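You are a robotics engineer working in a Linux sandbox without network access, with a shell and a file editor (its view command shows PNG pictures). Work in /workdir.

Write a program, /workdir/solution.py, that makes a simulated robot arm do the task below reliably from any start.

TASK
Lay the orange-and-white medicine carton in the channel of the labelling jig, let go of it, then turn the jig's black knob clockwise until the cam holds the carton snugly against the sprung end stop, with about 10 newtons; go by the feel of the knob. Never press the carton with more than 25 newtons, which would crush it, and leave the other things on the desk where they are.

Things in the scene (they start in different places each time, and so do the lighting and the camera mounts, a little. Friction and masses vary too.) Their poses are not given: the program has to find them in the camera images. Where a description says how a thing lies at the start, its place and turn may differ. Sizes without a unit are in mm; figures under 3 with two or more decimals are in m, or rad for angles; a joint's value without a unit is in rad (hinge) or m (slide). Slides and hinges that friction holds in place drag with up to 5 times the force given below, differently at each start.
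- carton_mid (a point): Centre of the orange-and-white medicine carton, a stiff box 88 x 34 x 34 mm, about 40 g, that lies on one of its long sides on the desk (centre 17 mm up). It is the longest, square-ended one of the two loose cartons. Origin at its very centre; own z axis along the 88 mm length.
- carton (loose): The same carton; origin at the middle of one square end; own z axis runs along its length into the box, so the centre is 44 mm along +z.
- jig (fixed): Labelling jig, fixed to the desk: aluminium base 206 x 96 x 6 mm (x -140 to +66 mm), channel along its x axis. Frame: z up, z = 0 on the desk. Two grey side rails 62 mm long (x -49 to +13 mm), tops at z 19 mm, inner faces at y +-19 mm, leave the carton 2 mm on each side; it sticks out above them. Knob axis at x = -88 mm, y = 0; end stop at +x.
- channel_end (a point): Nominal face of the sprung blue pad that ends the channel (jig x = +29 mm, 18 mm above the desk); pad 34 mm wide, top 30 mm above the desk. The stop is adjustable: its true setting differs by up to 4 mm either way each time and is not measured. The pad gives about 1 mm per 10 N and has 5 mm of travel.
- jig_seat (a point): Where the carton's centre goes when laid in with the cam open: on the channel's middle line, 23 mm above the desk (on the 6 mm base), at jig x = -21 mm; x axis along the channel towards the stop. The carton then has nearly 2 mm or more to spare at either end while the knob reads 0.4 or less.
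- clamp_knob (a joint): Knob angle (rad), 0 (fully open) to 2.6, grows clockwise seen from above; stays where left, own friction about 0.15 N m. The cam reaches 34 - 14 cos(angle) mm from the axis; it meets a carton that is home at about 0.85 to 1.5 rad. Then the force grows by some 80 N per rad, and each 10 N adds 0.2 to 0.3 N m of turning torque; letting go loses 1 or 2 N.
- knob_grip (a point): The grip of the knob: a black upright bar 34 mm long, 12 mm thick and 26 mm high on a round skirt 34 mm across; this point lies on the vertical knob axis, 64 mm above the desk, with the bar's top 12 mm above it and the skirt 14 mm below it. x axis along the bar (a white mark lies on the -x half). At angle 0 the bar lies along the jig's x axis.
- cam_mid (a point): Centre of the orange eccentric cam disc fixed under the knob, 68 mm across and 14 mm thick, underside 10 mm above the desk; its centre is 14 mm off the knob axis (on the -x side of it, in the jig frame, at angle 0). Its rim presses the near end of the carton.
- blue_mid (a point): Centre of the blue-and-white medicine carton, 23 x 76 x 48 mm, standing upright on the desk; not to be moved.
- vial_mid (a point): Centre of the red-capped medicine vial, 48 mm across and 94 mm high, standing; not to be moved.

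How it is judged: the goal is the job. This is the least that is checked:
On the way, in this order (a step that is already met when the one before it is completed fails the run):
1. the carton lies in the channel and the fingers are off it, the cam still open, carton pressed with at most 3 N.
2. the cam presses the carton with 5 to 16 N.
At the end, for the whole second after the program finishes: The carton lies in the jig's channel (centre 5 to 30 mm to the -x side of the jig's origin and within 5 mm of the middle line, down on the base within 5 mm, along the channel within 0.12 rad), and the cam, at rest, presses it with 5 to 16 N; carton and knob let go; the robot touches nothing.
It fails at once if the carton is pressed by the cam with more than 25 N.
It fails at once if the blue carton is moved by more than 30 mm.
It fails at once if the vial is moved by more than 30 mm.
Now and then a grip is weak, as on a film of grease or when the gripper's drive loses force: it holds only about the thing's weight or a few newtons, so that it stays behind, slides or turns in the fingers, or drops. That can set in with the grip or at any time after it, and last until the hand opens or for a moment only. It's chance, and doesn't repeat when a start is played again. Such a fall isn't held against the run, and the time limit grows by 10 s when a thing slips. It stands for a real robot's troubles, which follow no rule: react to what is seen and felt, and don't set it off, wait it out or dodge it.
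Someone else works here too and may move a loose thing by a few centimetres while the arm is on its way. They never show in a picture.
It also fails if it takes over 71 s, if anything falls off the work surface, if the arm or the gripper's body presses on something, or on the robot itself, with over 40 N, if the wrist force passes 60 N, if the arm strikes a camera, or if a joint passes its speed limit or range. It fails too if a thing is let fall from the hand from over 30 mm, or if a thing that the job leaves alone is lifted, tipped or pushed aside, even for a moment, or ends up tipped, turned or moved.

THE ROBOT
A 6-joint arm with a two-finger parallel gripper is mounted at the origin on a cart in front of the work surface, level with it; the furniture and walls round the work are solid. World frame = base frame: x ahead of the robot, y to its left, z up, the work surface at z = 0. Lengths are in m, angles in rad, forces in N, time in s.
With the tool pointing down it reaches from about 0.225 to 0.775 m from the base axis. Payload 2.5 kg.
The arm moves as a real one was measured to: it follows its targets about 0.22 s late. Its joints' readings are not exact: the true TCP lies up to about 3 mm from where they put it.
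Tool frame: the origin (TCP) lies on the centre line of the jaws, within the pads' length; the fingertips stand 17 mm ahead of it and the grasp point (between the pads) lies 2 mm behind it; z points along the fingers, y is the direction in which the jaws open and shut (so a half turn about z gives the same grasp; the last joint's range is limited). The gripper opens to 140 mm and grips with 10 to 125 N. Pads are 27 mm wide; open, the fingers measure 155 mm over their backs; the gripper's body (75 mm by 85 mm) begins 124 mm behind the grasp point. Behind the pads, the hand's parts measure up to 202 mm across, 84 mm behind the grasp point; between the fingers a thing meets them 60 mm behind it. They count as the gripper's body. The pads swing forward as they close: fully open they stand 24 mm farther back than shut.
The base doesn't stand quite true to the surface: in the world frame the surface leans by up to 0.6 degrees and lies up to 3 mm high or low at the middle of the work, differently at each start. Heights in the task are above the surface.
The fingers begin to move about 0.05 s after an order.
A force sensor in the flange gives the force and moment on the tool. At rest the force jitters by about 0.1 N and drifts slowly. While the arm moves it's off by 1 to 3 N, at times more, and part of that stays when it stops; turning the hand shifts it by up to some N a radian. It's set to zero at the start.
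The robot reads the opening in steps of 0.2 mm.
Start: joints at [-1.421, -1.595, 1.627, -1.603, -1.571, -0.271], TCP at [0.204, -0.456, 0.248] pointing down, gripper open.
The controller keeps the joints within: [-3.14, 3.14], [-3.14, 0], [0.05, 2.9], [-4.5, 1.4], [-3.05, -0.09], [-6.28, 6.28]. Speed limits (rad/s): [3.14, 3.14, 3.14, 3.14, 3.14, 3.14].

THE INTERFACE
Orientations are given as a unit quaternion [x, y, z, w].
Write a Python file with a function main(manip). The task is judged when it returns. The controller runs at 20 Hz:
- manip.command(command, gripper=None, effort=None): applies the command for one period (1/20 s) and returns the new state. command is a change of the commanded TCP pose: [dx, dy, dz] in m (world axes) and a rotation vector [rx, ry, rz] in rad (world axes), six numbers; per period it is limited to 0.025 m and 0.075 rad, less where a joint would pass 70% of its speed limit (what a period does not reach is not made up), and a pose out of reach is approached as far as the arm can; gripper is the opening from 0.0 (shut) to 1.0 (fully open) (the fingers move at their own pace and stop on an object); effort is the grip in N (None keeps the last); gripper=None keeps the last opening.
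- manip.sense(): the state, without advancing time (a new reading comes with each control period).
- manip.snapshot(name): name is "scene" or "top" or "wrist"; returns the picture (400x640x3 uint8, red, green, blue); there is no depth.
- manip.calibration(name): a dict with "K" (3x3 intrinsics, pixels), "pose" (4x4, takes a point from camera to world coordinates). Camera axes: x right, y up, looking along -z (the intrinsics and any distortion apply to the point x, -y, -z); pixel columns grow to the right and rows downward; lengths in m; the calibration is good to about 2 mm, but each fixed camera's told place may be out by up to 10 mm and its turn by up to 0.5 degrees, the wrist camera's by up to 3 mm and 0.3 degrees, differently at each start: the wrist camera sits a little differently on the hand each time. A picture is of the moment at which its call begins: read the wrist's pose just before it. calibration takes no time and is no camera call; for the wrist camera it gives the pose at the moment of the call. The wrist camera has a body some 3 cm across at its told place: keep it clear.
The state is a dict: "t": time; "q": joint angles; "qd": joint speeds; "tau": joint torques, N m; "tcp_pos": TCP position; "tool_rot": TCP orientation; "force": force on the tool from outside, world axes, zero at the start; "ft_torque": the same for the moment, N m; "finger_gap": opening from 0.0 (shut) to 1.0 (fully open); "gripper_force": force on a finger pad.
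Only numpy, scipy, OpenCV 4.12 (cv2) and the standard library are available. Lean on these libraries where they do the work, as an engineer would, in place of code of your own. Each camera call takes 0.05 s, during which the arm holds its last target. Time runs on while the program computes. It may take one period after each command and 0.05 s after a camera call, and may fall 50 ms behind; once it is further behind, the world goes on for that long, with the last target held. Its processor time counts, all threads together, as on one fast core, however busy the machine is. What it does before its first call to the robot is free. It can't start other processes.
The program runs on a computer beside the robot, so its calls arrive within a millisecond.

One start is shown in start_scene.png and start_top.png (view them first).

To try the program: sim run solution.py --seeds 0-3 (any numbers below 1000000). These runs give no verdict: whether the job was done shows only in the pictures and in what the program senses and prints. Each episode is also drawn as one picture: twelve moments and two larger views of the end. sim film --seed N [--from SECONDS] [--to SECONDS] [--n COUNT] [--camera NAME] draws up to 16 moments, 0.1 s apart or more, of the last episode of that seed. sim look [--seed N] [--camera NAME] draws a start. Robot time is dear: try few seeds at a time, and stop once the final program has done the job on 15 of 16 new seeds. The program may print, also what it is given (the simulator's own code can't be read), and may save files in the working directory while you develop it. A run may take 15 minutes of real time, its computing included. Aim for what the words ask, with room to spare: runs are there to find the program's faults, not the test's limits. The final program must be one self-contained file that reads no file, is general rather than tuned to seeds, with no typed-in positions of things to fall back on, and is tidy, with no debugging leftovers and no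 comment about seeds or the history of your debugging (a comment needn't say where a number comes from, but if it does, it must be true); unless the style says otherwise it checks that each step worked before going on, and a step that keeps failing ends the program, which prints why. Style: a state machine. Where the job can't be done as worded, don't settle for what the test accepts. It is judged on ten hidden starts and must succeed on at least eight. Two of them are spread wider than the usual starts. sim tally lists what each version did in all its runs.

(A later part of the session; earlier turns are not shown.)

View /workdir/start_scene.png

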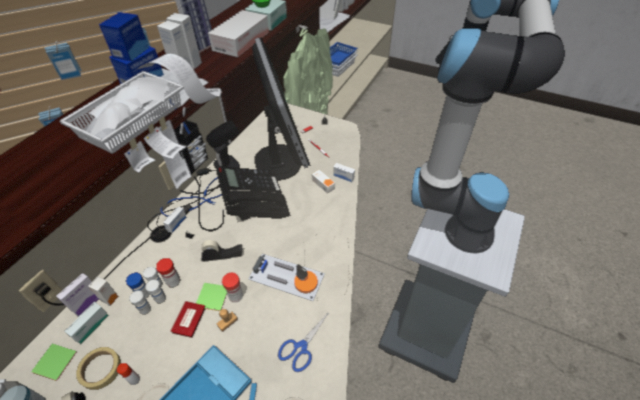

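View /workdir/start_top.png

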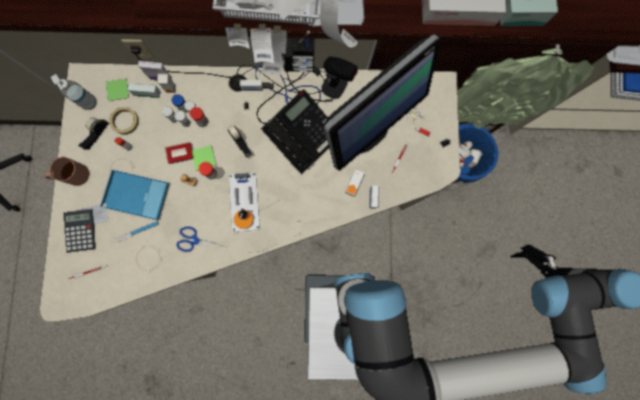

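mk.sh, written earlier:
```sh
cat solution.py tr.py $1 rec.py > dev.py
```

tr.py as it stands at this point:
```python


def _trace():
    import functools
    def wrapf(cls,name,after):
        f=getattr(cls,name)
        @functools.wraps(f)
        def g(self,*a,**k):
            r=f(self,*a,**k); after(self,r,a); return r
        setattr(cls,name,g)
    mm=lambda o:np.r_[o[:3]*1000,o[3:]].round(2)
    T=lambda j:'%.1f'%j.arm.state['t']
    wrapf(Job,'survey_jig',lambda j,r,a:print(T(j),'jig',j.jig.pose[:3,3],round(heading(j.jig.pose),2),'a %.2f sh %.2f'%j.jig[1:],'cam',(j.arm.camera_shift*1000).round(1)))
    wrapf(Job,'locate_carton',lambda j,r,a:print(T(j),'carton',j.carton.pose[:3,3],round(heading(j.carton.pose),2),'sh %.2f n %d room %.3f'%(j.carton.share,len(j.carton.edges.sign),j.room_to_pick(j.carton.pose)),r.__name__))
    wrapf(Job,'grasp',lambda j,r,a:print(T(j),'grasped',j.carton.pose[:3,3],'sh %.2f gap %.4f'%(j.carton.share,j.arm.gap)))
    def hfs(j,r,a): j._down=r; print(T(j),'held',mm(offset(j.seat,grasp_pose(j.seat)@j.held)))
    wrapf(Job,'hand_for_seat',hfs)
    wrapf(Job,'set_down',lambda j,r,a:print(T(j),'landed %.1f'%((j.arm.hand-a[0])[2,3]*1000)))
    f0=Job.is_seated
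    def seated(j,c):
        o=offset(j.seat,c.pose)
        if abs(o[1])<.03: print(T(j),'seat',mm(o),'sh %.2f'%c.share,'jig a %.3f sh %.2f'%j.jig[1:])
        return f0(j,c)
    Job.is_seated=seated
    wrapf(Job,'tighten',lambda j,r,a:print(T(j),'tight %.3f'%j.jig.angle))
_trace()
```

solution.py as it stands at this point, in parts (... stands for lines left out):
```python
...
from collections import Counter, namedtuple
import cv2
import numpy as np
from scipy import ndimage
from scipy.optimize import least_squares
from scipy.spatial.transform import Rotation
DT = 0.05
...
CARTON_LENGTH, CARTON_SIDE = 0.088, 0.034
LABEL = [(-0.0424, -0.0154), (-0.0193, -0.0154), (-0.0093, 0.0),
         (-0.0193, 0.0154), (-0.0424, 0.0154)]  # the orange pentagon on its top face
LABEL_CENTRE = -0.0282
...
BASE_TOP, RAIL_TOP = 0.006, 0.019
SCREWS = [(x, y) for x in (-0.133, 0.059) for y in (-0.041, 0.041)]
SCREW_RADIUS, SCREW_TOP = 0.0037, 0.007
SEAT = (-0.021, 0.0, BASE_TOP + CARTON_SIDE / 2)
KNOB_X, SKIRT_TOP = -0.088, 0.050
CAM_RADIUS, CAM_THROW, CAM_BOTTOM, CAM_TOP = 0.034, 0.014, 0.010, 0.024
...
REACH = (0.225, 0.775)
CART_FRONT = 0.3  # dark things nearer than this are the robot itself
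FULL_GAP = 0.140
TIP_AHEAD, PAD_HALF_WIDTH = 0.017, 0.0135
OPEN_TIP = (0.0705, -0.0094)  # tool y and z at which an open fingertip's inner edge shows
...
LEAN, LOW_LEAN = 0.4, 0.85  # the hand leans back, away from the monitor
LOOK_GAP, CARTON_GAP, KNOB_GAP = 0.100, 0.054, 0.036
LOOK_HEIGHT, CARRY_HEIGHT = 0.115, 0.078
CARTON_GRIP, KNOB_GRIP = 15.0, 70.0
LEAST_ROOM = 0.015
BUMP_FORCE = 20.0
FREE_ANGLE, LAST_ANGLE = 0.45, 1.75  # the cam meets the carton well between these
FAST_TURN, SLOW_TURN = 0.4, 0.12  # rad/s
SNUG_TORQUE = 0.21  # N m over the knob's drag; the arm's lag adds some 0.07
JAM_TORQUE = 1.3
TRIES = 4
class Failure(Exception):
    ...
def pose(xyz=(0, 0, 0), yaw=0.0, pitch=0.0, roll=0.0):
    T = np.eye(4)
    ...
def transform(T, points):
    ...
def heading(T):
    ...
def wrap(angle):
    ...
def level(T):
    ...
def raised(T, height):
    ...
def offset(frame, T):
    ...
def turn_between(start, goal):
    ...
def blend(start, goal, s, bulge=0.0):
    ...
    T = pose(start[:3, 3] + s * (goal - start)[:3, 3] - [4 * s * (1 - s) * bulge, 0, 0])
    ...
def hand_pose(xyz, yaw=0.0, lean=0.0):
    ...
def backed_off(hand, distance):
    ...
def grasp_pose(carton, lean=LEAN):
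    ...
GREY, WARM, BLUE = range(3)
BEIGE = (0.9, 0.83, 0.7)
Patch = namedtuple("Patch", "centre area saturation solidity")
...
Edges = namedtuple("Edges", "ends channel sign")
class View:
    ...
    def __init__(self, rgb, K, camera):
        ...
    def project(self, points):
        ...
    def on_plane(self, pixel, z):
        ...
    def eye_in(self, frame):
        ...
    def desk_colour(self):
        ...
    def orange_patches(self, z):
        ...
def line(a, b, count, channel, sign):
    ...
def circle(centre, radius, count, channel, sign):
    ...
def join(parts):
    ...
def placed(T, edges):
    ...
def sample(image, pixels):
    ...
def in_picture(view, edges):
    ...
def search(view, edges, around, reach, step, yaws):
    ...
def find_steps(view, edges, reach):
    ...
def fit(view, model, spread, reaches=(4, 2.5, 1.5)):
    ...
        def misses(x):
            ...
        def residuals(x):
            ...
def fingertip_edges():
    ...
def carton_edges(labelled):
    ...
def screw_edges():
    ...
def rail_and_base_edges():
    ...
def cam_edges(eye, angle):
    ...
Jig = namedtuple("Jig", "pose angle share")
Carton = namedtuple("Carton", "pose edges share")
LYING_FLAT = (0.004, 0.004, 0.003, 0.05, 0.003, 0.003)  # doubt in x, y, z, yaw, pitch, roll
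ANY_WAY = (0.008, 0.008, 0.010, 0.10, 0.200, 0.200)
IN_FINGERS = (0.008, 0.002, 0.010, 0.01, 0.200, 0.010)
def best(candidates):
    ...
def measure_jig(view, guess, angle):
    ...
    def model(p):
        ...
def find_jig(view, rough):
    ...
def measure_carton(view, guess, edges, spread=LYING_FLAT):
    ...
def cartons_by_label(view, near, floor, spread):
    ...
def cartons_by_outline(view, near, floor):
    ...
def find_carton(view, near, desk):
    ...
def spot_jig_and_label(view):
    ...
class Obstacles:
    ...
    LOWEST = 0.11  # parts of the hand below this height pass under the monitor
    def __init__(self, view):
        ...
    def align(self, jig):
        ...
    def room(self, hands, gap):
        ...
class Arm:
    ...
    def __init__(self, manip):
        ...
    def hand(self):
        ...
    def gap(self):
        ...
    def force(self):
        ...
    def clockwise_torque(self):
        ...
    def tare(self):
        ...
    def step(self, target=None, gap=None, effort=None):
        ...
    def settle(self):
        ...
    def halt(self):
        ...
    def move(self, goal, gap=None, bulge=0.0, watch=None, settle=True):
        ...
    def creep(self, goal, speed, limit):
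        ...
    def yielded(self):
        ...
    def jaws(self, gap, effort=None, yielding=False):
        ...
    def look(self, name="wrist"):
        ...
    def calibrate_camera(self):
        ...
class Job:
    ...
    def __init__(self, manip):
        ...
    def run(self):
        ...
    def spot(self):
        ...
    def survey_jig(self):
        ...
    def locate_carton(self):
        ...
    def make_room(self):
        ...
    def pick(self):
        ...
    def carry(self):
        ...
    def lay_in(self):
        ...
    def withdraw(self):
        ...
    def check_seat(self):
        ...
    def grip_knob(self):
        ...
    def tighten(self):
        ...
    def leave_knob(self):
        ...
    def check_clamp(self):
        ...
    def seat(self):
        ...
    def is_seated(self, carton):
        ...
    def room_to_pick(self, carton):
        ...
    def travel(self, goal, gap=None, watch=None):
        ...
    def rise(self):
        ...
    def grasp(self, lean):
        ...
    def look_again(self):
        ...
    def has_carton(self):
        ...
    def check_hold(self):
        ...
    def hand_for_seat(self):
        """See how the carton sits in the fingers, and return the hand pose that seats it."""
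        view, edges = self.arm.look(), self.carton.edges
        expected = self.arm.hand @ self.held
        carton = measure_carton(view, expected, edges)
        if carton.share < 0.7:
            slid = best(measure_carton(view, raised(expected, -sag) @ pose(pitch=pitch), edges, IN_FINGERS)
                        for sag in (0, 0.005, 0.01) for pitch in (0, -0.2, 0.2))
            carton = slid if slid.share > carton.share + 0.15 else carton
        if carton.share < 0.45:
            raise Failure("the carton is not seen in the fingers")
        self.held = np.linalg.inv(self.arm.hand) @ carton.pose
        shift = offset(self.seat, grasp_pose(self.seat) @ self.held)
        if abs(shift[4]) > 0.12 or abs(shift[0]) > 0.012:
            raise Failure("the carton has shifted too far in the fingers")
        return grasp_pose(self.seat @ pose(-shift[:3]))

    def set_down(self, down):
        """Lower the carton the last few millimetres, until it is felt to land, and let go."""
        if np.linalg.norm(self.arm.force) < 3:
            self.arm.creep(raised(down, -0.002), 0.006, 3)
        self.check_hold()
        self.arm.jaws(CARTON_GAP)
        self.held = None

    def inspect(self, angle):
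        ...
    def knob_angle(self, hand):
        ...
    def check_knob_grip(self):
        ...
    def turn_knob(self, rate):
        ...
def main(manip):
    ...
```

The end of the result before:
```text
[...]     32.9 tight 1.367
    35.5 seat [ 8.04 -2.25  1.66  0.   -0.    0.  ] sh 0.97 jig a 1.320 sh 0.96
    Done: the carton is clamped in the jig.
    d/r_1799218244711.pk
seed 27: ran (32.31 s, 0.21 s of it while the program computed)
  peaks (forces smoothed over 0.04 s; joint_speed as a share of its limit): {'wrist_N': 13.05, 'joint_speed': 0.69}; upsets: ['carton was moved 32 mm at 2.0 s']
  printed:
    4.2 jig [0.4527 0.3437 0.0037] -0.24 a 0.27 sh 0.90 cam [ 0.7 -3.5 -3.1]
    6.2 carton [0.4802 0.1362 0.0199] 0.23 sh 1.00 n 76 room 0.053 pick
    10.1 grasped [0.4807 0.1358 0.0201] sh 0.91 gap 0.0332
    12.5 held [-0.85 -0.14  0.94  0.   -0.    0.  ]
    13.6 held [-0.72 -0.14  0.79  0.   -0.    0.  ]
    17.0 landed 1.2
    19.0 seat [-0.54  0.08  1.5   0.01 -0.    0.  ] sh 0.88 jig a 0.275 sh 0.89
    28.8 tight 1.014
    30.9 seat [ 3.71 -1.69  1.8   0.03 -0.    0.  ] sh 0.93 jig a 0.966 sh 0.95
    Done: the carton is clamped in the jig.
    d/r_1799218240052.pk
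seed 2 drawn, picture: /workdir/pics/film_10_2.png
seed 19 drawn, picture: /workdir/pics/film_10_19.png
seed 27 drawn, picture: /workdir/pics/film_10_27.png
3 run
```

```bash
cd /workdir; cat > pad.py <<'E'
from solution import *
import pickle,sys
np.set_printoptions(precision=3,suppress=True,linewidth=200)
def pad(f,ims=None):
    L,P=pickle.load(open(f,'rb'))
    def tool(s):
        T=np.eye(4);T[:3,:3]=Rotation.from_quat(s['tool_rot']).as_matrix();T[:3,3]=s['tcp_pos'];return T
    W=[p for p in P if p[0]=='wrist' and tool(p[3])[2,2]<-.999 and p[3]['t']>5]
    if len(W)<2: return print(f,'no pair')
    X=[]
    for n,im,c,s in W[-2:]:
        v=View(im,c['K'],c['pose']);T=tool(s);g=pose((*T[:2,3],0),heading(T)+np.pi)@pose((.045,0,0))
        J=best(measure_jig(v,g,a) for a in np.arange(.1,1.7,.2));J=measure_jig(v,J.pose,J.angle)
        xs=np.arange(.015,.075,.00005);ys=np.arange(-.003,.0031,.0005)
        a,b=np.meshgrid(xs,ys);r=sample(v.rgb,v.project(transform(J.pose,np.stack([a,b,0*a+.03],-1)))).mean(0)
        bl=r[:,2]-r[:,0];d=ndimage.gaussian_filter1d(bl,8,order=1);k=d.argmin();w=np.maximum(-d[max(k-30,0):k+30],0);X.append((xs[max(k-30,0):k+30]*w).sum()/w.sum())
        if ims is not None:
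            a,b=np.meshgrid(np.arange(-.01,.07,.00025),np.arange(.03,-.03,-.00025));ims.append(sample(v.rgb,v.project(transform(J.pose,np.stack([a,b,0*a+.03],-1))))[...,::-1])
    t=np.array([l['t'] for l in L]);k=[i for i,l in enumerate(L) if l['gripper_force']>40];M=np.array([L[i]['ft_torque'][2] for i in k])[-80:];q=np.array([L[i]['q'][5] for i in k])[-80:]
    base=np.median(M[25:45]);kn=np.flatnonzero(M<base+.02)[-1]
    print(f,'pad %.2f mm'%((X[1]-X[0])*1000),'peak rise %.2f'%(M.max()-base),'angle past knee %.3f'%(q[-1]-q[kn]+.006),'drag %.2f'%(base-L[k[-1]+6]['ft_torque'][2]))
ims=[]
for f in sys.argv[1:]: pad(f,ims)
cv2.imwrite('m.png',np.vstack([np.hstack(ims[0::2][:6]),np.hstack(ims[1::2][:6])]))
E
python3 pad.py d/r_1799218253324.pk d/r_1799218244711.pk d/r_1799218240052.pk; sim film --seed 19 --from 7 --to 24 --n 12 --camera scene
```

View /workdir/m.png

```text
d/r_1799218253324.pk pad -13.95 mm peak rise 0.35 angle past knee 0.097 drag 0.33
d/r_1799218244711.pk pad -13.95 mm peak rise 0.33 angle past knee 0.097 drag 0.25
d/r_1799218240052.pk pad -14.06 mm peak rise 0.31 angle past knee 0.133 drag 0.70
picture: /workdir/pics/part_0_19.png
[ WARN:0@1.313] global loadsave.cpp:1063 imwrite_ Unsupported depth image for selected encoder is fallbacked to CV_8U.
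```

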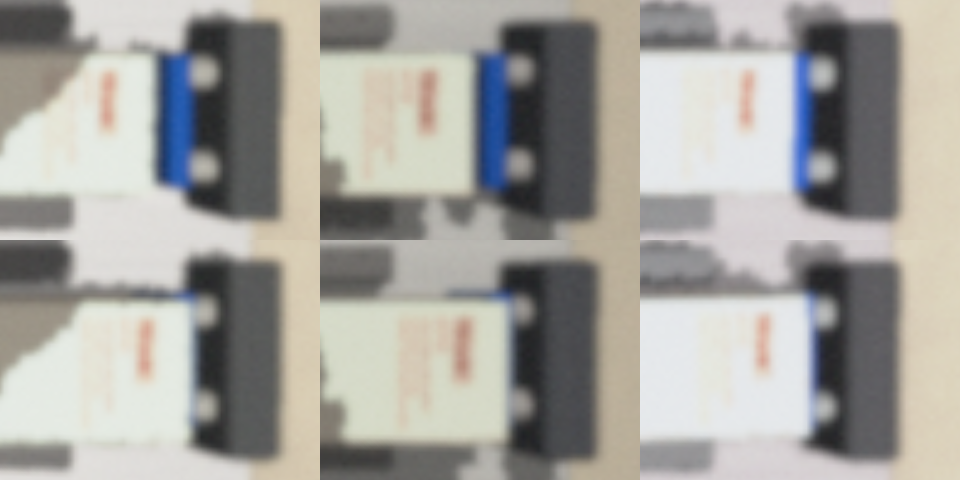

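```bash
cd /workdir; cat > x2.py <<'E'

def _padlook(j):
    h=j.jig.pose@hand_pose((.04,-.06,.115),-np.pi/2)
    j.arm.move(h,LOOK_GAP);X=[]
    for k in range(3):
        v=j.arm.look();xs=np.arange(.02,.07,.00005)
        def edge(ys,fn,lo):
            a,b=np.meshgrid(xs,ys);r=sample(v.rgb,v.project(transform(j.jig.pose,np.stack([a,b,0*a+.03],-1)))).mean(0)
            d=ndimage.gaussian_filter1d(fn(r),8,order=1);k=d.argmin();s=slice(max(k-30,0),k+30);w=np.maximum(-d[s],0);return (xs[s]*w).sum()/w.sum()*1000
        X.append(edge(np.arange(-.012,.012,.0005),lambda r:r[:,2]-r[:,0],0))
    print('PAD back edge',np.round(X,2))
_gk,_cc=Job.grip_knob,Job.check_clamp
def grip_knob(j): _padlook(j);j.arm.move(j.jig.pose@hand_pose((-.088,0,.115),-.3));return _gk(j)
def check_clamp(j): _cc(j);_padlook(j)
Job.grip_knob,Job.check_clamp=grip_knob,check_clamp
E
sh mk.sh x2.py; sim run dev.py --seeds 4,5,6 | tee o.txt; python3 - <<'E'
import re,pickle,numpy as np
for f in re.findall(r'd/r_\d+.pk',open('o.txt').read()):
    L,P=pickle.load(open(f,'rb'));k=[i for i,l in enumerate(L) if l['gripper_force']>40];M=np.array([L[i]['ft_torque'][2] for i in k])[-50:];q=np.array([L[i]['q'][5] for i in k])[-50:]
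    print(f,(M-np.median(M[:12])).round(2),(q[-1]-q).round(3)[10:30])
E
```

View /workdir/pics/part_0_19.png

```text
seed 4: ran (44.43 s, 0.23 s of it while the program computed)
  peaks (forces smoothed over 0.04 s; joint_speed as a share of its limit): {'wrist_N': 7.39, 'joint_speed': 0.69}
  printed:
    4.5 jig [0.4619 0.3962 0.002 ] -0.28 a 0.41 sh 0.75 cam [ 1.  -1.4 -4.6]
    6.7 carton [0.4838 0.0938 0.0185] 0.23 sh 0.97 n 76 room 0.050 pick
    10.5 grasped [0.4813 0.0929 0.0207] sh 0.80 gap 0.0332
    13.2 held [-0.77 -0.34  0.98 -0.01  0.   -0.  ]
    14.3 held [-1.19 -0.3   1.46 -0.01  0.   -0.  ]
    17.7 landed 1.9
    19.6 seat [-0.32  0.23  1.96  0.01  0.    0.  ] sh 0.87 jig a 0.349 sh 0.94
    PAD back edge [35.23 35.25 35.25]
    37.4 tight 1.386
    40.1 seat [ 8.24 -1.89  2.42 -0.   -0.    0.  ] sh 0.82 jig a 1.348 sh 0.96
    PAD back edge [36.12 36.12 36.12]
    Done: the carton is clamped in the jig.
    d/r_1799218326120.pk
seed 5: ran (40.76 s, 0.16 s of it while the program computed)
  peaks (forces smoothed over 0.04 s; joint_speed as a share of its limit): {'wrist_N': 9.13, 'joint_speed': 0.69}
  printed:
    4.5 jig [0.4685 0.3947 0.0009] -0.14 a 0.19 sh 0.85 cam [-0.9 -2.2 -2.9]
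    6.4 carton [0.4859 0.1526 0.015 ] -0.07 sh 1.00 n 76 room 0.040 pick
    10.3 grasped [0.4846 0.1523 0.0158] sh 0.93 gap 0.0332
    12.7 held [-1.84 -0.13  2.23  0.    0.    0.  ]
    13.9 held [-1.88 -0.12  2.26  0.    0.    0.  ]
    17.3 landed 1.6
    19.2 seat [ 0.63 -0.25 -0.46 -0.    0.    0.  ] sh 0.83 jig a 0.183 sh 0.96
    PAD back edge [30.84 30.83 30.84]
    34.4 tight 1.008
    36.5 seat [ 3.51 -1.66  1.87  0.02 -0.    0.  ] sh 0.93 jig a 0.973 sh 0.96
    PAD back edge [31.78 31.81 31.82]
    Done: the carton is clamped in the jig.
    d/r_1799218319775.pk
seed 6: ran (43.27 s, 0.22 s of it while the program computed)
  peaks (forces smoothed over 0.04 s; joint_speed as a share of its limit): {'wrist_N': 7.73, 'joint_speed': 0.6}
  printed:
    4.5 jig [0.4981 0.4127 0.0017] 0.27 a 0.31 sh 0.80 cam [ 1.9 -2.2  0.4]
    7.2 carton [ 0.5393 -0.0324  0.0172] 0.36 sh 1.00 n 76 room 0.061 pick
    11.2 grasped [ 0.5381 -0.0324  0.0182] sh 0.96 gap 0.0332
    14.5 held [-1.93 -0.29  2.4  -0.    0.   -0.  ]
    15.7 held [-1.67 -0.08  1.96  0.01  0.   -0.  ]
    19.0 landed 1.7
    21.0 seat [ 0.92 -0.86 -1.47 -0.   -0.    0.  ] sh 0.86 jig a 0.284 sh 0.95
    PAD back edge [31.02 31.01 31.01]
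    36.7 tight 1.111
    38.9 seat [ 5.39 -2.15 -0.53  0.01 -0.    0.  ] sh 0.88 jig a 1.089 sh 0.92
    PAD back edge [32.1  32.1  32.09]
    Done: the carton is clamped in the jig.
    d/r_1799218325022.pk
seed 4 drawn, picture: /workdir/pics/film_13_4.png
seed 5 drawn, picture: /workdir/pics/film_13_5.png
seed 6 drawn, picture: /workdir/pics/film_13_6.png
3 run
d/r_1799218326120.pk [ 0.   -0.    0.    0.01  0.    0.   -0.   -0.   -0.01 -0.   -0.01  0.01
  0.01  0.   -0.01 -0.    0.   -0.    0.    0.   -0.01 -0.02 -0.01  0.02
  0.04  0.04  0.01  0.05  0.08  0.09  0.11  0.12  0.13  0.16  0.18  0.19
  0.22  0.23  0.25  0.26  0.27  0.28  0.28  0.22  0.22  0.24  0.26  0.27
  0.29  0.29] [0.187 0.181 0.175 0.169 0.163 0.157 0.151 0.145 0.139 0.133 0.127 0.121
 0.115 0.109 0.103 0.097 0.091 0.086 0.08  0.074]
d/r_1799218319775.pk [-0.01 -0.   -0.01 -0.    0.    0.02  0.   -0.    0.02 -0.01  0.01  0.01
  0.01  0.01  0.    0.01  0.01  0.01  0.02  0.02  0.02  0.02  0.02  0.02
  0.02  0.02  0.03  0.04  0.06  0.06  0.08  0.1   0.13  0.14  0.17  0.17
  0.18  0.2   0.23  0.24  0.27  0.26  0.3   0.24  0.23  0.25  0.28  0.26
  0.28  0.27] [0.193 0.187 0.181 0.175 0.169 0.163 0.157 0.151 0.145 0.139 0.133 0.127
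 0.121 0.115 0.109 0.103 0.097 0.091 0.085 0.079]
d/r_1799218325022.pk [ 0.   -0.   -0.    0.    0.01  0.01 -0.01 -0.    0.    0.01 -0.01 -0.01
 -0.01 -0.01 -0.01 -0.01  0.    0.01  0.01  0.03  0.02  0.03  0.04  0.05
  0.07  0.06  0.07  0.09  0.1   0.1   0.11  0.13  0.14  0.16  0.17  0.18
  0.2   0.22  0.23  0.23  0.24  0.25  0.25  0.26  0.27  0.22  0.21  0.23
  0.23  0.24] [0.188 0.182 0.176 0.17  0.164 0.158 0.152 0.146 0.14  0.134 0.128 0.122
 0.116 0.11  0.104 0.098 0.092 0.086 0.08  0.074]
```

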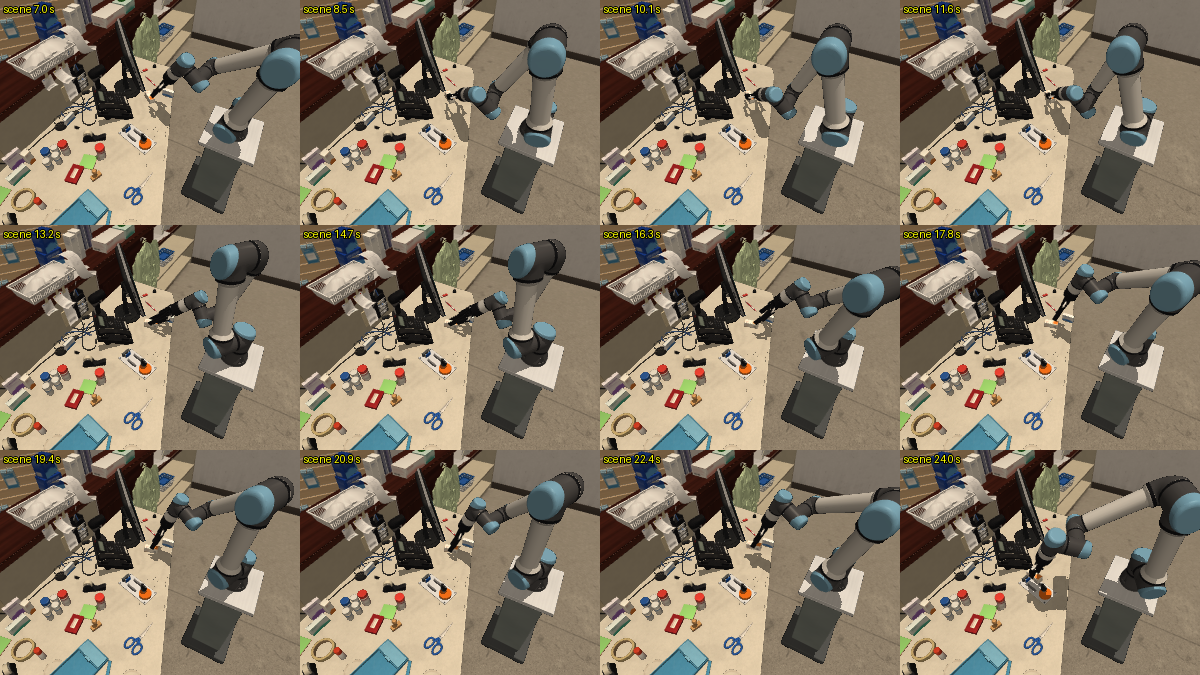

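```bash
cd /workdir; python3 - <<'E'
s=open('solution.py').read()
a=s.index("        self.held = np.linalg.inv(self.arm.hand) @ carton.pose");b=s.index("    def set_down")
s=s[:a]+'''        shift = offset(expected, carton.pose)
        if abs(shift[4]) > 0.12 or abs(shift[0]) > 0.012:
            raise Failure("the carton has shifted too far in the fingers")
        if shift[2] > -0.002 and abs(shift[0]) < 0.004:
            shift[[0, 2]] = 0  # it has not slid, and the look before gripping gave these better
        return grasp_pose(self.seat @ pose(-shift[:3]))

'''+s[b:]
open('solution.py','w').write(s)
t=open('tr.py').read()
t=t.replace("mm(offset(j.seat,grasp_pose(j.seat)@j.held))","mm(offset(r@j.held,j.seat))")
open('tr.py','w').write(t)
E
sh mk.sh; sim run dev.py --seeds 7-14 | grep -v drawn
```

```text
seed 7: ran (36.24 s, 0.14 s of it while the program computed)
  peaks (forces smoothed over 0.04 s; joint_speed as a share of its limit): {'wrist_N': 10.87, 'joint_speed': 0.69}
  printed:
    4.0 jig [0.4709 0.271  0.0027] -0.09 a 0.22 sh 0.81 cam [ 1.7 -0.7 -1.2]
    6.1 carton [ 0.5096 -0.0118  0.0166] -0.25 sh 1.00 n 76 room 0.024 pick
    10.0 grasped [ 0.5083 -0.0121  0.0174] sh 0.91 gap 0.0332
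    12.5 held [ 0.   -0.46  0.    0.    0.    0.  ]
    13.7 held [-0.   -0.03  0.    0.    0.    0.  ]
    17.5 landed -0.4
    19.4 seat [-1.1  -0.37  0.82  0.   -0.    0.  ] sh 0.87 jig a 0.202 sh 0.92
    32.3 tight 1.367
    34.9 seat [ 7.47 -2.19  2.78 -0.   -0.    0.  ] sh 0.83 jig a 1.325 sh 0.96
    Done: the carton is clamped in the jig.
    d/r_1799218375418.pk
seed 8: ran (37.91 s, 0.16 s of it while the program computed)
  peaks (forces smoothed over 0.04 s; joint_speed as a share of its limit): {'wrist_N': 6.53, 'joint_speed': 0.69}; upsets: ['carton was moved 16 mm at 6.1 s']
  printed:
    4.3 jig [ 0.4614  0.3633 -0.0007] -0.03 a 0.34 sh 0.86 cam [ 1.9 -0.6 -1.4]
    7.3 carton [ 0.5394 -0.1777  0.017 ] -0.47 sh 0.99 n 76 room 0.040 pick
    11.4 grasped [ 0.5392 -0.1786  0.0166] sh 0.96 gap 0.0332
    15.0 held [-0.   -0.36  0.    0.    0.    0.  ]
    16.2 held [-0.   -0.67  0.    0.    0.    0.  ]
    19.7 landed 0.4
    21.7 seat [-0.57  0.58  0.51  0.    0.    0.  ] sh 0.87 jig a 0.327 sh 0.93
    34.0 tight 1.330
    36.6 seat [ 7.66 -2.19  1.47 -0.   -0.    0.  ] sh 0.88 jig a 1.287 sh 0.96
    Done: the carton is clamped in the jig.
    d/r_1799218377046.pk
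seed 9: ran (45.58 s, 0.23 s of it while the program computed)
  peaks (forces smoothed over 0.04 s; joint_speed as a share of its limit): {'wrist_N': 10.14, 'joint_speed': 0.68}; upsets: ['carton was moved 22 mm at 2.2 s']
  printed:
    4.3 jig [ 0.4133  0.3741 -0.0012] 0.2 a 0.18 sh 0.86 cam [ 0.9 -2.7 -1.7]
    6.9 carton [ 0.4691 -0.0729  0.0168] -0.27 sh 1.00 n 76 room 0.094 pick
    10.9 grasped [ 0.4686 -0.073   0.0176] sh 0.95 gap 0.0332
    11.3 s, pick: the carton slipped out of the fingers
    14.3 carton [ 0.4687 -0.0733  0.017 ] -0.26 sh 1.00 n 76 room 0.095 pick
    18.3 grasped [ 0.4686 -0.0737  0.0174] sh 0.95 gap 0.0332
    21.3 held [ 0.   -0.25  0.   -0.    0.    0.  ]
    22.5 held [ 0.   -0.26  0.   -0.    0.    0.  ]
    26.1 landed 0.8
    28.0 seat [-1.08 -1.53  0.26  0.01 -0.    0.  ] sh 0.87 jig a 0.182 sh 0.91
    41.5 tight 1.431
    44.2 seat [ 9.43 -1.78  1.36  0.01 -0.    0.  ] sh 0.86 jig a 1.414 sh 0.94
    Done: the carton is clamped in the jig.
    d/r_1799218388333.pk
seed 10: ran (35.88 s, 0.17 s of it while the program computed)
  peaks (forces smoothed over 0.04 s; joint_speed as a share of its limit): {'wrist_N': 7.93, 'joint_speed': 0.69}
  printed:
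    4.0 jig [0.5191 0.2619 0.0007] -0.23 a 0.30 sh 0.73 cam [ 3.   0.6 -3.2]
    6.3 carton [ 0.483  -0.0325  0.0148] -0.04 sh 1.00 n 76 room 0.075 pick
    10.2 grasped [ 0.4802 -0.0326  0.0175] sh 0.93 gap 0.0332
    12.8 held [ 0.   -0.56  0.   -0.    0.    0.  ]
    14.0 held [ 0.   -0.61  0.   -0.    0.    0.  ]
    17.8 landed -2.0
    19.7 seat [-1.33 -0.64  1.42  0.01  0.    0.  ] sh 0.92 jig a 0.277 sh 0.86
    32.0 tight 1.317
    34.5 seat [ 7.67 -2.27  1.33  0.   -0.    0.  ] sh 0.93 jig a 1.270 sh 0.89
    Done: the carton is clamped in the jig.
    d/r_1799218377666.pk
seed 11: ran (37.35 s, 0.2 s of it while the program computed)
  peaks (forces smoothed over 0.04 s; joint_speed as a share of its limit): {'wrist_N': 8.07, 'joint_speed': 0.66}
  printed:
    4.2 jig [ 0.4498  0.3358 -0.0036] 0.22 a 0.22 sh 0.79 cam [ 3.8 -2.6 -3.3]
    6.0 carton [0.4492 0.1404 0.0144] 0.06 sh 0.99 n 76 room 0.084 pick
    9.9 grasped [0.4484 0.1395 0.0147] sh 0.95 gap 0.0332
    12.2 held [ 0.   -0.21  0.    0.    0.   -0.  ]
    13.4 held [ 0.   -0.26  0.    0.    0.   -0.  ]
    17.0 landed 0.8
    19.0 seat [-1.2   0.28  3.16 -0.   -0.    0.  ] sh 0.97 jig a 0.195 sh 0.93
    33.1 tight 1.524
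    36.0 seat [ 9.53 -1.78  3.58  0.   -0.    0.  ] sh 0.97 jig a 1.472 sh 0.91
    Done: the carton is clamped in the jig.
    d/r_1799218399589.pk
seed 12: ran (46.05 s, 0.15 s of it while the program computed)
  peaks (forces smoothed over 0.04 s; joint_speed as a share of its limit): {'wrist_N': 6.91, 'joint_speed': 0.69}
  printed:
    4.5 jig [0.4742 0.3814 0.0008] -0.22 a 0.37 sh 0.81 cam [ 0.6 -1.   0.1]
    7.0 carton [ 0.5378 -0.0264  0.0197] -0.26 sh 1.00 n 76 room 0.007 make_room
    11.5 grasped [ 0.5378 -0.0267  0.0197] sh 0.92 gap 0.0330
    15.1 landed -0.4
    17.1 carton [ 0.535  -0.0265  0.0212] 0.19 sh 1.00 n 76 room 0.038 pick
    20.9 grasped [ 0.5356 -0.0264  0.0206] sh 0.96 gap 0.0332
    24.1 held [-0.61 -0.21 -4.21 -0.    0.    0.  ]
    25.3 held [-0.54 -0.2  -4.26 -0.    0.    0.  ]
    28.9 landed 0.2
    30.8 seat [-0.54 -0.46 -0.42  0.    0.    0.  ] sh 0.83 jig a 0.368 sh 0.90
    42.3 tight 1.229
    44.7 seat [ 5.46 -2.01  2.61 -0.   -0.    0.  ] sh 0.78 jig a 1.189 sh 0.96
    Done: the carton is clamped in the jig.
    d/r_1799218406446.pk
seed 13: ran (37.53 s, 0.23 s of it while the program computed)
  peaks (forces smoothed over 0.04 s; joint_speed as a share of its limit): {'wrist_N': 7.49, 'joint_speed': 0.64}; upsets: ['carton was moved 32 mm at 2.0 s']
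  printed:
    4.2 jig [ 0.489   0.3173 -0.0004] 0.08 a 0.30 sh 0.81 cam [ 1.5 -3.1 -0.9]
    6.1 carton [0.4722 0.0989 0.0168] 0.12 sh 1.00 n 76 room 0.066 pick
    9.9 grasped [0.4721 0.0988 0.0171] sh 0.88 gap 0.0332
    12.2 held [ 0.   -0.19  0.   -0.    0.    0.  ]
    13.3 held [ 0.   -0.18  0.   -0.    0.    0.  ]
    16.9 landed 0.6
    18.9 seat [-1.86  0.26  2.79  0.01  0.    0.  ] sh 0.82 jig a 0.314 sh 0.85
    33.3 tight 1.571
    36.1 seat [11.29 -2.42  1.32 -0.01 -0.    0.  ] sh 0.88 jig a 1.537 sh 0.96
    Done: the carton is clamped in the jig.
    d/r_1799218406692.pk
seed 14: ran (37.71 s, 0.16 s of it while the program computed)
  peaks (forces smoothed over 0.04 s; joint_speed as a share of its limit): {'wrist_N': 8.3, 'joint_speed': 0.66}
  printed:
    4.3 jig [ 0.4275  0.3723 -0.0001] 0.26 a 0.28 sh 0.89 cam [ 2.4 -1.9 -1.7]
    6.9 carton [ 0.5557 -0.048   0.019 ] 0.37 sh 0.93 n 76 room 0.057 pick
    10.8 grasped [ 0.5538 -0.0488  0.0217] sh 0.75 gap 0.0330
    14.0 held [-0.    0.03  0.   -0.    0.   -0.  ]
    15.2 held [-0.    0.04  0.   -0.    0.   -0.  ]
    18.8 landed 0.9
    20.7 seat [-0.71 -0.32  2.81  0.01  0.   -0.  ] sh 0.79 jig a 0.280 sh 0.96
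    33.8 tight 1.395
    36.4 seat [ 7.43 -1.87  3.47  0.   -0.    0.  ] sh 0.88 jig a 1.342 sh 0.96
    Done: the carton is clamped in the jig.
    d/r_1799218411405.pk
8 run
```

```bash
cd /workdir; cat > x3.py <<'E'

_step=Arm.step;_init=Job.__init__;S={'n':0}
def init(j,m): _init(j,m);S['j']=j
Job.__init__=init
def step(a,target=None,gap=None,effort=None):
    j=S.get('j')
    if j and j.held is not None and S['n']==0 and a.hand[2,3]>.09 and np.linalg.norm((a.hand-j.seat)[:2,3])<DIST: S['n']=1;print('INJECT drop',a.state['t'])
    if 1<=S['n']<=4:
        gap=.045 if S['n']<4 else 0;S['n']+=1
    if KNOB and j and a.state['gripper_force']>40 and 'k' not in S and j.knob_angle(a.hand)>.7:
        S.setdefault('b',a.clockwise_torque)
        if a.clockwise_torque>S['b']+.15: S['k']=1;effort=10;print('INJECT weak',a.state['t'])
    _step(a,target,gap,effort)
Arm.step=step
E
for c in "0.16 1 14" "0.07 0 7" "0.004 0 11" "0.03 0 13"; do set -- $c; (cat x3.py; echo "DIST=$1;KNOB=$2") > x3b.py; sh mk.sh x3b.py; sim run dev.py --seeds $3; done
python3 - <<'E'
import pickle,numpy as np
L,P=pickle.load(open('d/r_1799218388333.pk','rb'))
print([(round(l['t'],2),round(l['finger_gap']*140,1),round(l['gripper_force'],1),round(l['tcp_pos'][2]*1000)) for l in L if 10.5<l['t']<11.5])
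E
```

```text
seed 14: stopped at 71.00 s: out of time (71.0 s, 4.4 s of it while the program computed)
  peaks (forces smoothed over 0.04 s; joint_speed as a share of its limit): {'wrist_N': 6.92, 'joint_speed': 0.66}
  printed:
    4.3 jig [ 0.4275  0.3723 -0.0001] 0.26 a 0.28 sh 0.89 cam [ 2.4 -1.9 -1.7]
    6.8 carton [ 0.5559 -0.0481  0.0188] 0.37 sh 0.95 n 76 room 0.056 pick
    10.8 grasped [ 0.5539 -0.0488  0.0213] sh 0.75 gap 0.0330
    INJECT drop 12.8417
    12.9 s, carry: the carton slipped out of the fingers
    15.2 carton [0.4315 0.2383 0.0185] 0.33 sh 0.75 n 44 room 0.086 pick
    20.7 grasped [0.4351 0.2386 0.0154] sh 0.77 gap 0.0332
    22.9 held [-0.   -0.26  0.   -0.    0.   -0.  ]
    24.1 held [ 0.   -0.09  0.   -0.    0.   -0.  ]
    26.1 s, lay_in: the carton caught on the jig
    34.9 carton [0.4303 0.238  0.0196] 0.32 sh 0.82 n 44 room 0.087 pick
    40.3 grasped [0.4347 0.2382 0.0158] sh 0.77 gap 0.0332
    42.5 held [-0.   -0.26  0.   -0.    0.   -0.  ]
    43.7 held [-0.   -0.23  0.   -0.    0.   -0.  ]
    45.7 s, lay_in: the carton caught on the jig
    54.6 carton [0.431  0.2377 0.0188] 0.32 sh 0.80 n 44 room 0.087 pick
    59.9 grasped [0.4352 0.2382 0.0154] sh 0.73 gap 0.0332
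    62.0 held [-0.   -0.34  0.   -0.    0.   -0.  ]
    63.2 held [-4.01  0.01  3.16 -0.    0.   -0.  ]
    67.1 landed 0.8
    69.0 seat [-0.57 -0.18  2.81 -0.01  0.   -0.  ] sh 0.70 jig a 0.281 sh 0.96
    d/r_1799218492612.pk
seed 14 drawn, picture: /workdir/pics/film_22_14.png
1 run
seed 7: ran (24.84 s, 5.59 s of it while the program computed)
  peaks (forces smoothed over 0.04 s; joint_speed as a share of its limit): {'wrist_N': 3.68, 'joint_speed': 0.69}
  printed:
    4.0 jig [0.4709 0.271  0.0027] -0.09 a 0.22 sh 0.81 cam [ 1.7 -0.7 -1.2]
    6.1 carton [ 0.5095 -0.0117  0.0167] -0.25 sh 1.00 n 76 room 0.024 pick
    10.0 grasped [ 0.5081 -0.0121  0.0176] sh 0.92 gap 0.0332
    INJECT drop 11.8083
    11.9 s, carry: the carton slipped out of the fingers
    14.0 s, locate_carton: the wrist camera does not see the carton
    16.7 s, locate_carton: the wrist camera does not see the carton
    19.3 s, locate_carton: the wrist camera does not see the carton
    22.1 s, locate_carton: the wrist camera does not see the carton
    Giving up: locate_carton failed 4 times, lastly because the wrist camera does not see the carton.
    d/r_1799218522727.pk
seed 7 drawn, picture: /workdir/pics/film_23_7.png
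1 run
seed 11: ran (33.94 s, 0.24 s of it while the program computed)
  peaks (forces smoothed over 0.04 s; joint_speed as a share of its limit): {'wrist_N': 8.12, 'joint_speed': 0.66}
  printed:
    4.2 jig [ 0.4498  0.3358 -0.0036] 0.22 a 0.22 sh 0.79 cam [ 3.8 -2.6 -3.3]
    6.1 carton [0.4492 0.1404 0.0143] 0.06 sh 1.00 n 76 room 0.084 pick
    10.1 grasped [0.4485 0.1395 0.0146] sh 0.95 gap 0.0332
    INJECT drop 12.0583
    12.3 s, lay_in: the carton is not seen in the fingers
    14.2 seat [ 1.45  2.63  0.8   0.01 -0.   -0.  ] sh 0.79 jig a 0.220 sh 0.79
    14.2 carton [0.4301 0.334  0.0202] 0.23 sh 0.79 n 76 room 0.117 check_seat
    15.7 seat [ 0.83  1.93  1.81  0.   -0.    0.  ] sh 0.99 jig a 0.201 sh 0.92
    29.8 tight 1.511
    32.6 seat [ 8.97 -0.88  3.99  0.01 -0.    0.  ] sh 0.97 jig a 1.430 sh 0.95
    Done: the carton is clamped in the jig.
    d/r_1799218556470.pk
seed 11 drawn, picture: /workdir/pics/film_24_11.png
1 run
seed 13: ran (45.72 s, 6.57 s of it while the program computed)
  peaks (forces smoothed over 0.04 s; joint_speed as a share of its limit): {'wrist_N': 11.86, 'joint_speed': 0.64}; upsets: ['carton was moved 32 mm at 2.0 s']
  printed:
    4.2 jig [ 0.489   0.3173 -0.0004] 0.08 a 0.30 sh 0.81 cam [ 1.5 -3.1 -0.9]
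    6.0 carton [0.4722 0.0989 0.0168] 0.12 sh 1.00 n 76 room 0.066 pick
    9.8 grasped [0.4722 0.0987 0.017 ] sh 0.89 gap 0.0332
    INJECT drop 11.55
    12.2 s, lay_in: the carton is not seen in the fingers
    14.0 s, locate_carton: the wrist camera does not see the carton
    16.9 seat [ 5.73 -2.51 10.6   0.01 -0.   -0.57] sh 0.88 jig a 0.300 sh 0.81
    16.9 carton [0.4739 0.3136 0.0332] 0.09 sh 0.88 n 76 room 0.077 pick
    20.9 grasped [0.4734 0.3123 0.0347] sh 0.89 gap 0.0374
    22.5 s, lay_in: the carton is not seen in the fingers
    29.9 seat [ 7.36 -4.55  9.23 -0.01 -0.01 -0.63] sh 0.86 jig a 0.300 sh 0.81
    29.9 carton [0.4757 0.3117 0.0319] 0.06 sh 0.86 n 76 room 0.076 pick
    33.9 grasped [0.4736 0.3105 0.0346] sh 0.86 gap 0.0298
    34.1 s, pick: the carton slipped out of the fingers
    37.2 s, locate_carton: the wrist camera does not see the carton
    40.2 s, locate_carton: the wrist camera does not see the carton
    42.9 s, locate_carton: the wrist camera does not see the carton
    Giving up: locate_carton failed 4 times, lastly because the wrist camera does not see the carton.
    d/r_1799218610664.pk
seed 13 drawn, picture: /workdir/pics/film_25_13.png
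1 run
[(10.53, 53.9, 0.0, 38), (10.62, 53.9, 0.0, 38), (10.68, 44.0, 0.0, 37), (10.72, 33.2, 15.9, 37), (10.78, 33.2, 16.0, 38), (10.82, 33.2, 16.0, 38), (10.88, 33.2, 16.0, 38), (10.93, 33.2, 15.8, 38), (10.97, 33.5, 11.5, 38), (11.03, 33.8, 3.6, 38), (11.07, 33.8, 2.9, 39), (11.12, 33.8, 2.7, 42), (11.18, 33.8, 2.4, 46), (11.22, 33.8, 1.4, 51), (11.28, 30.2, 0.0, 57), (11.32, 10.1, 0.0, 65), (11.38, 0.3, 0.0, 73), (11.43, 0.0, 0.0, 81), (11.47, 0.0, 0.0, 87)]
```

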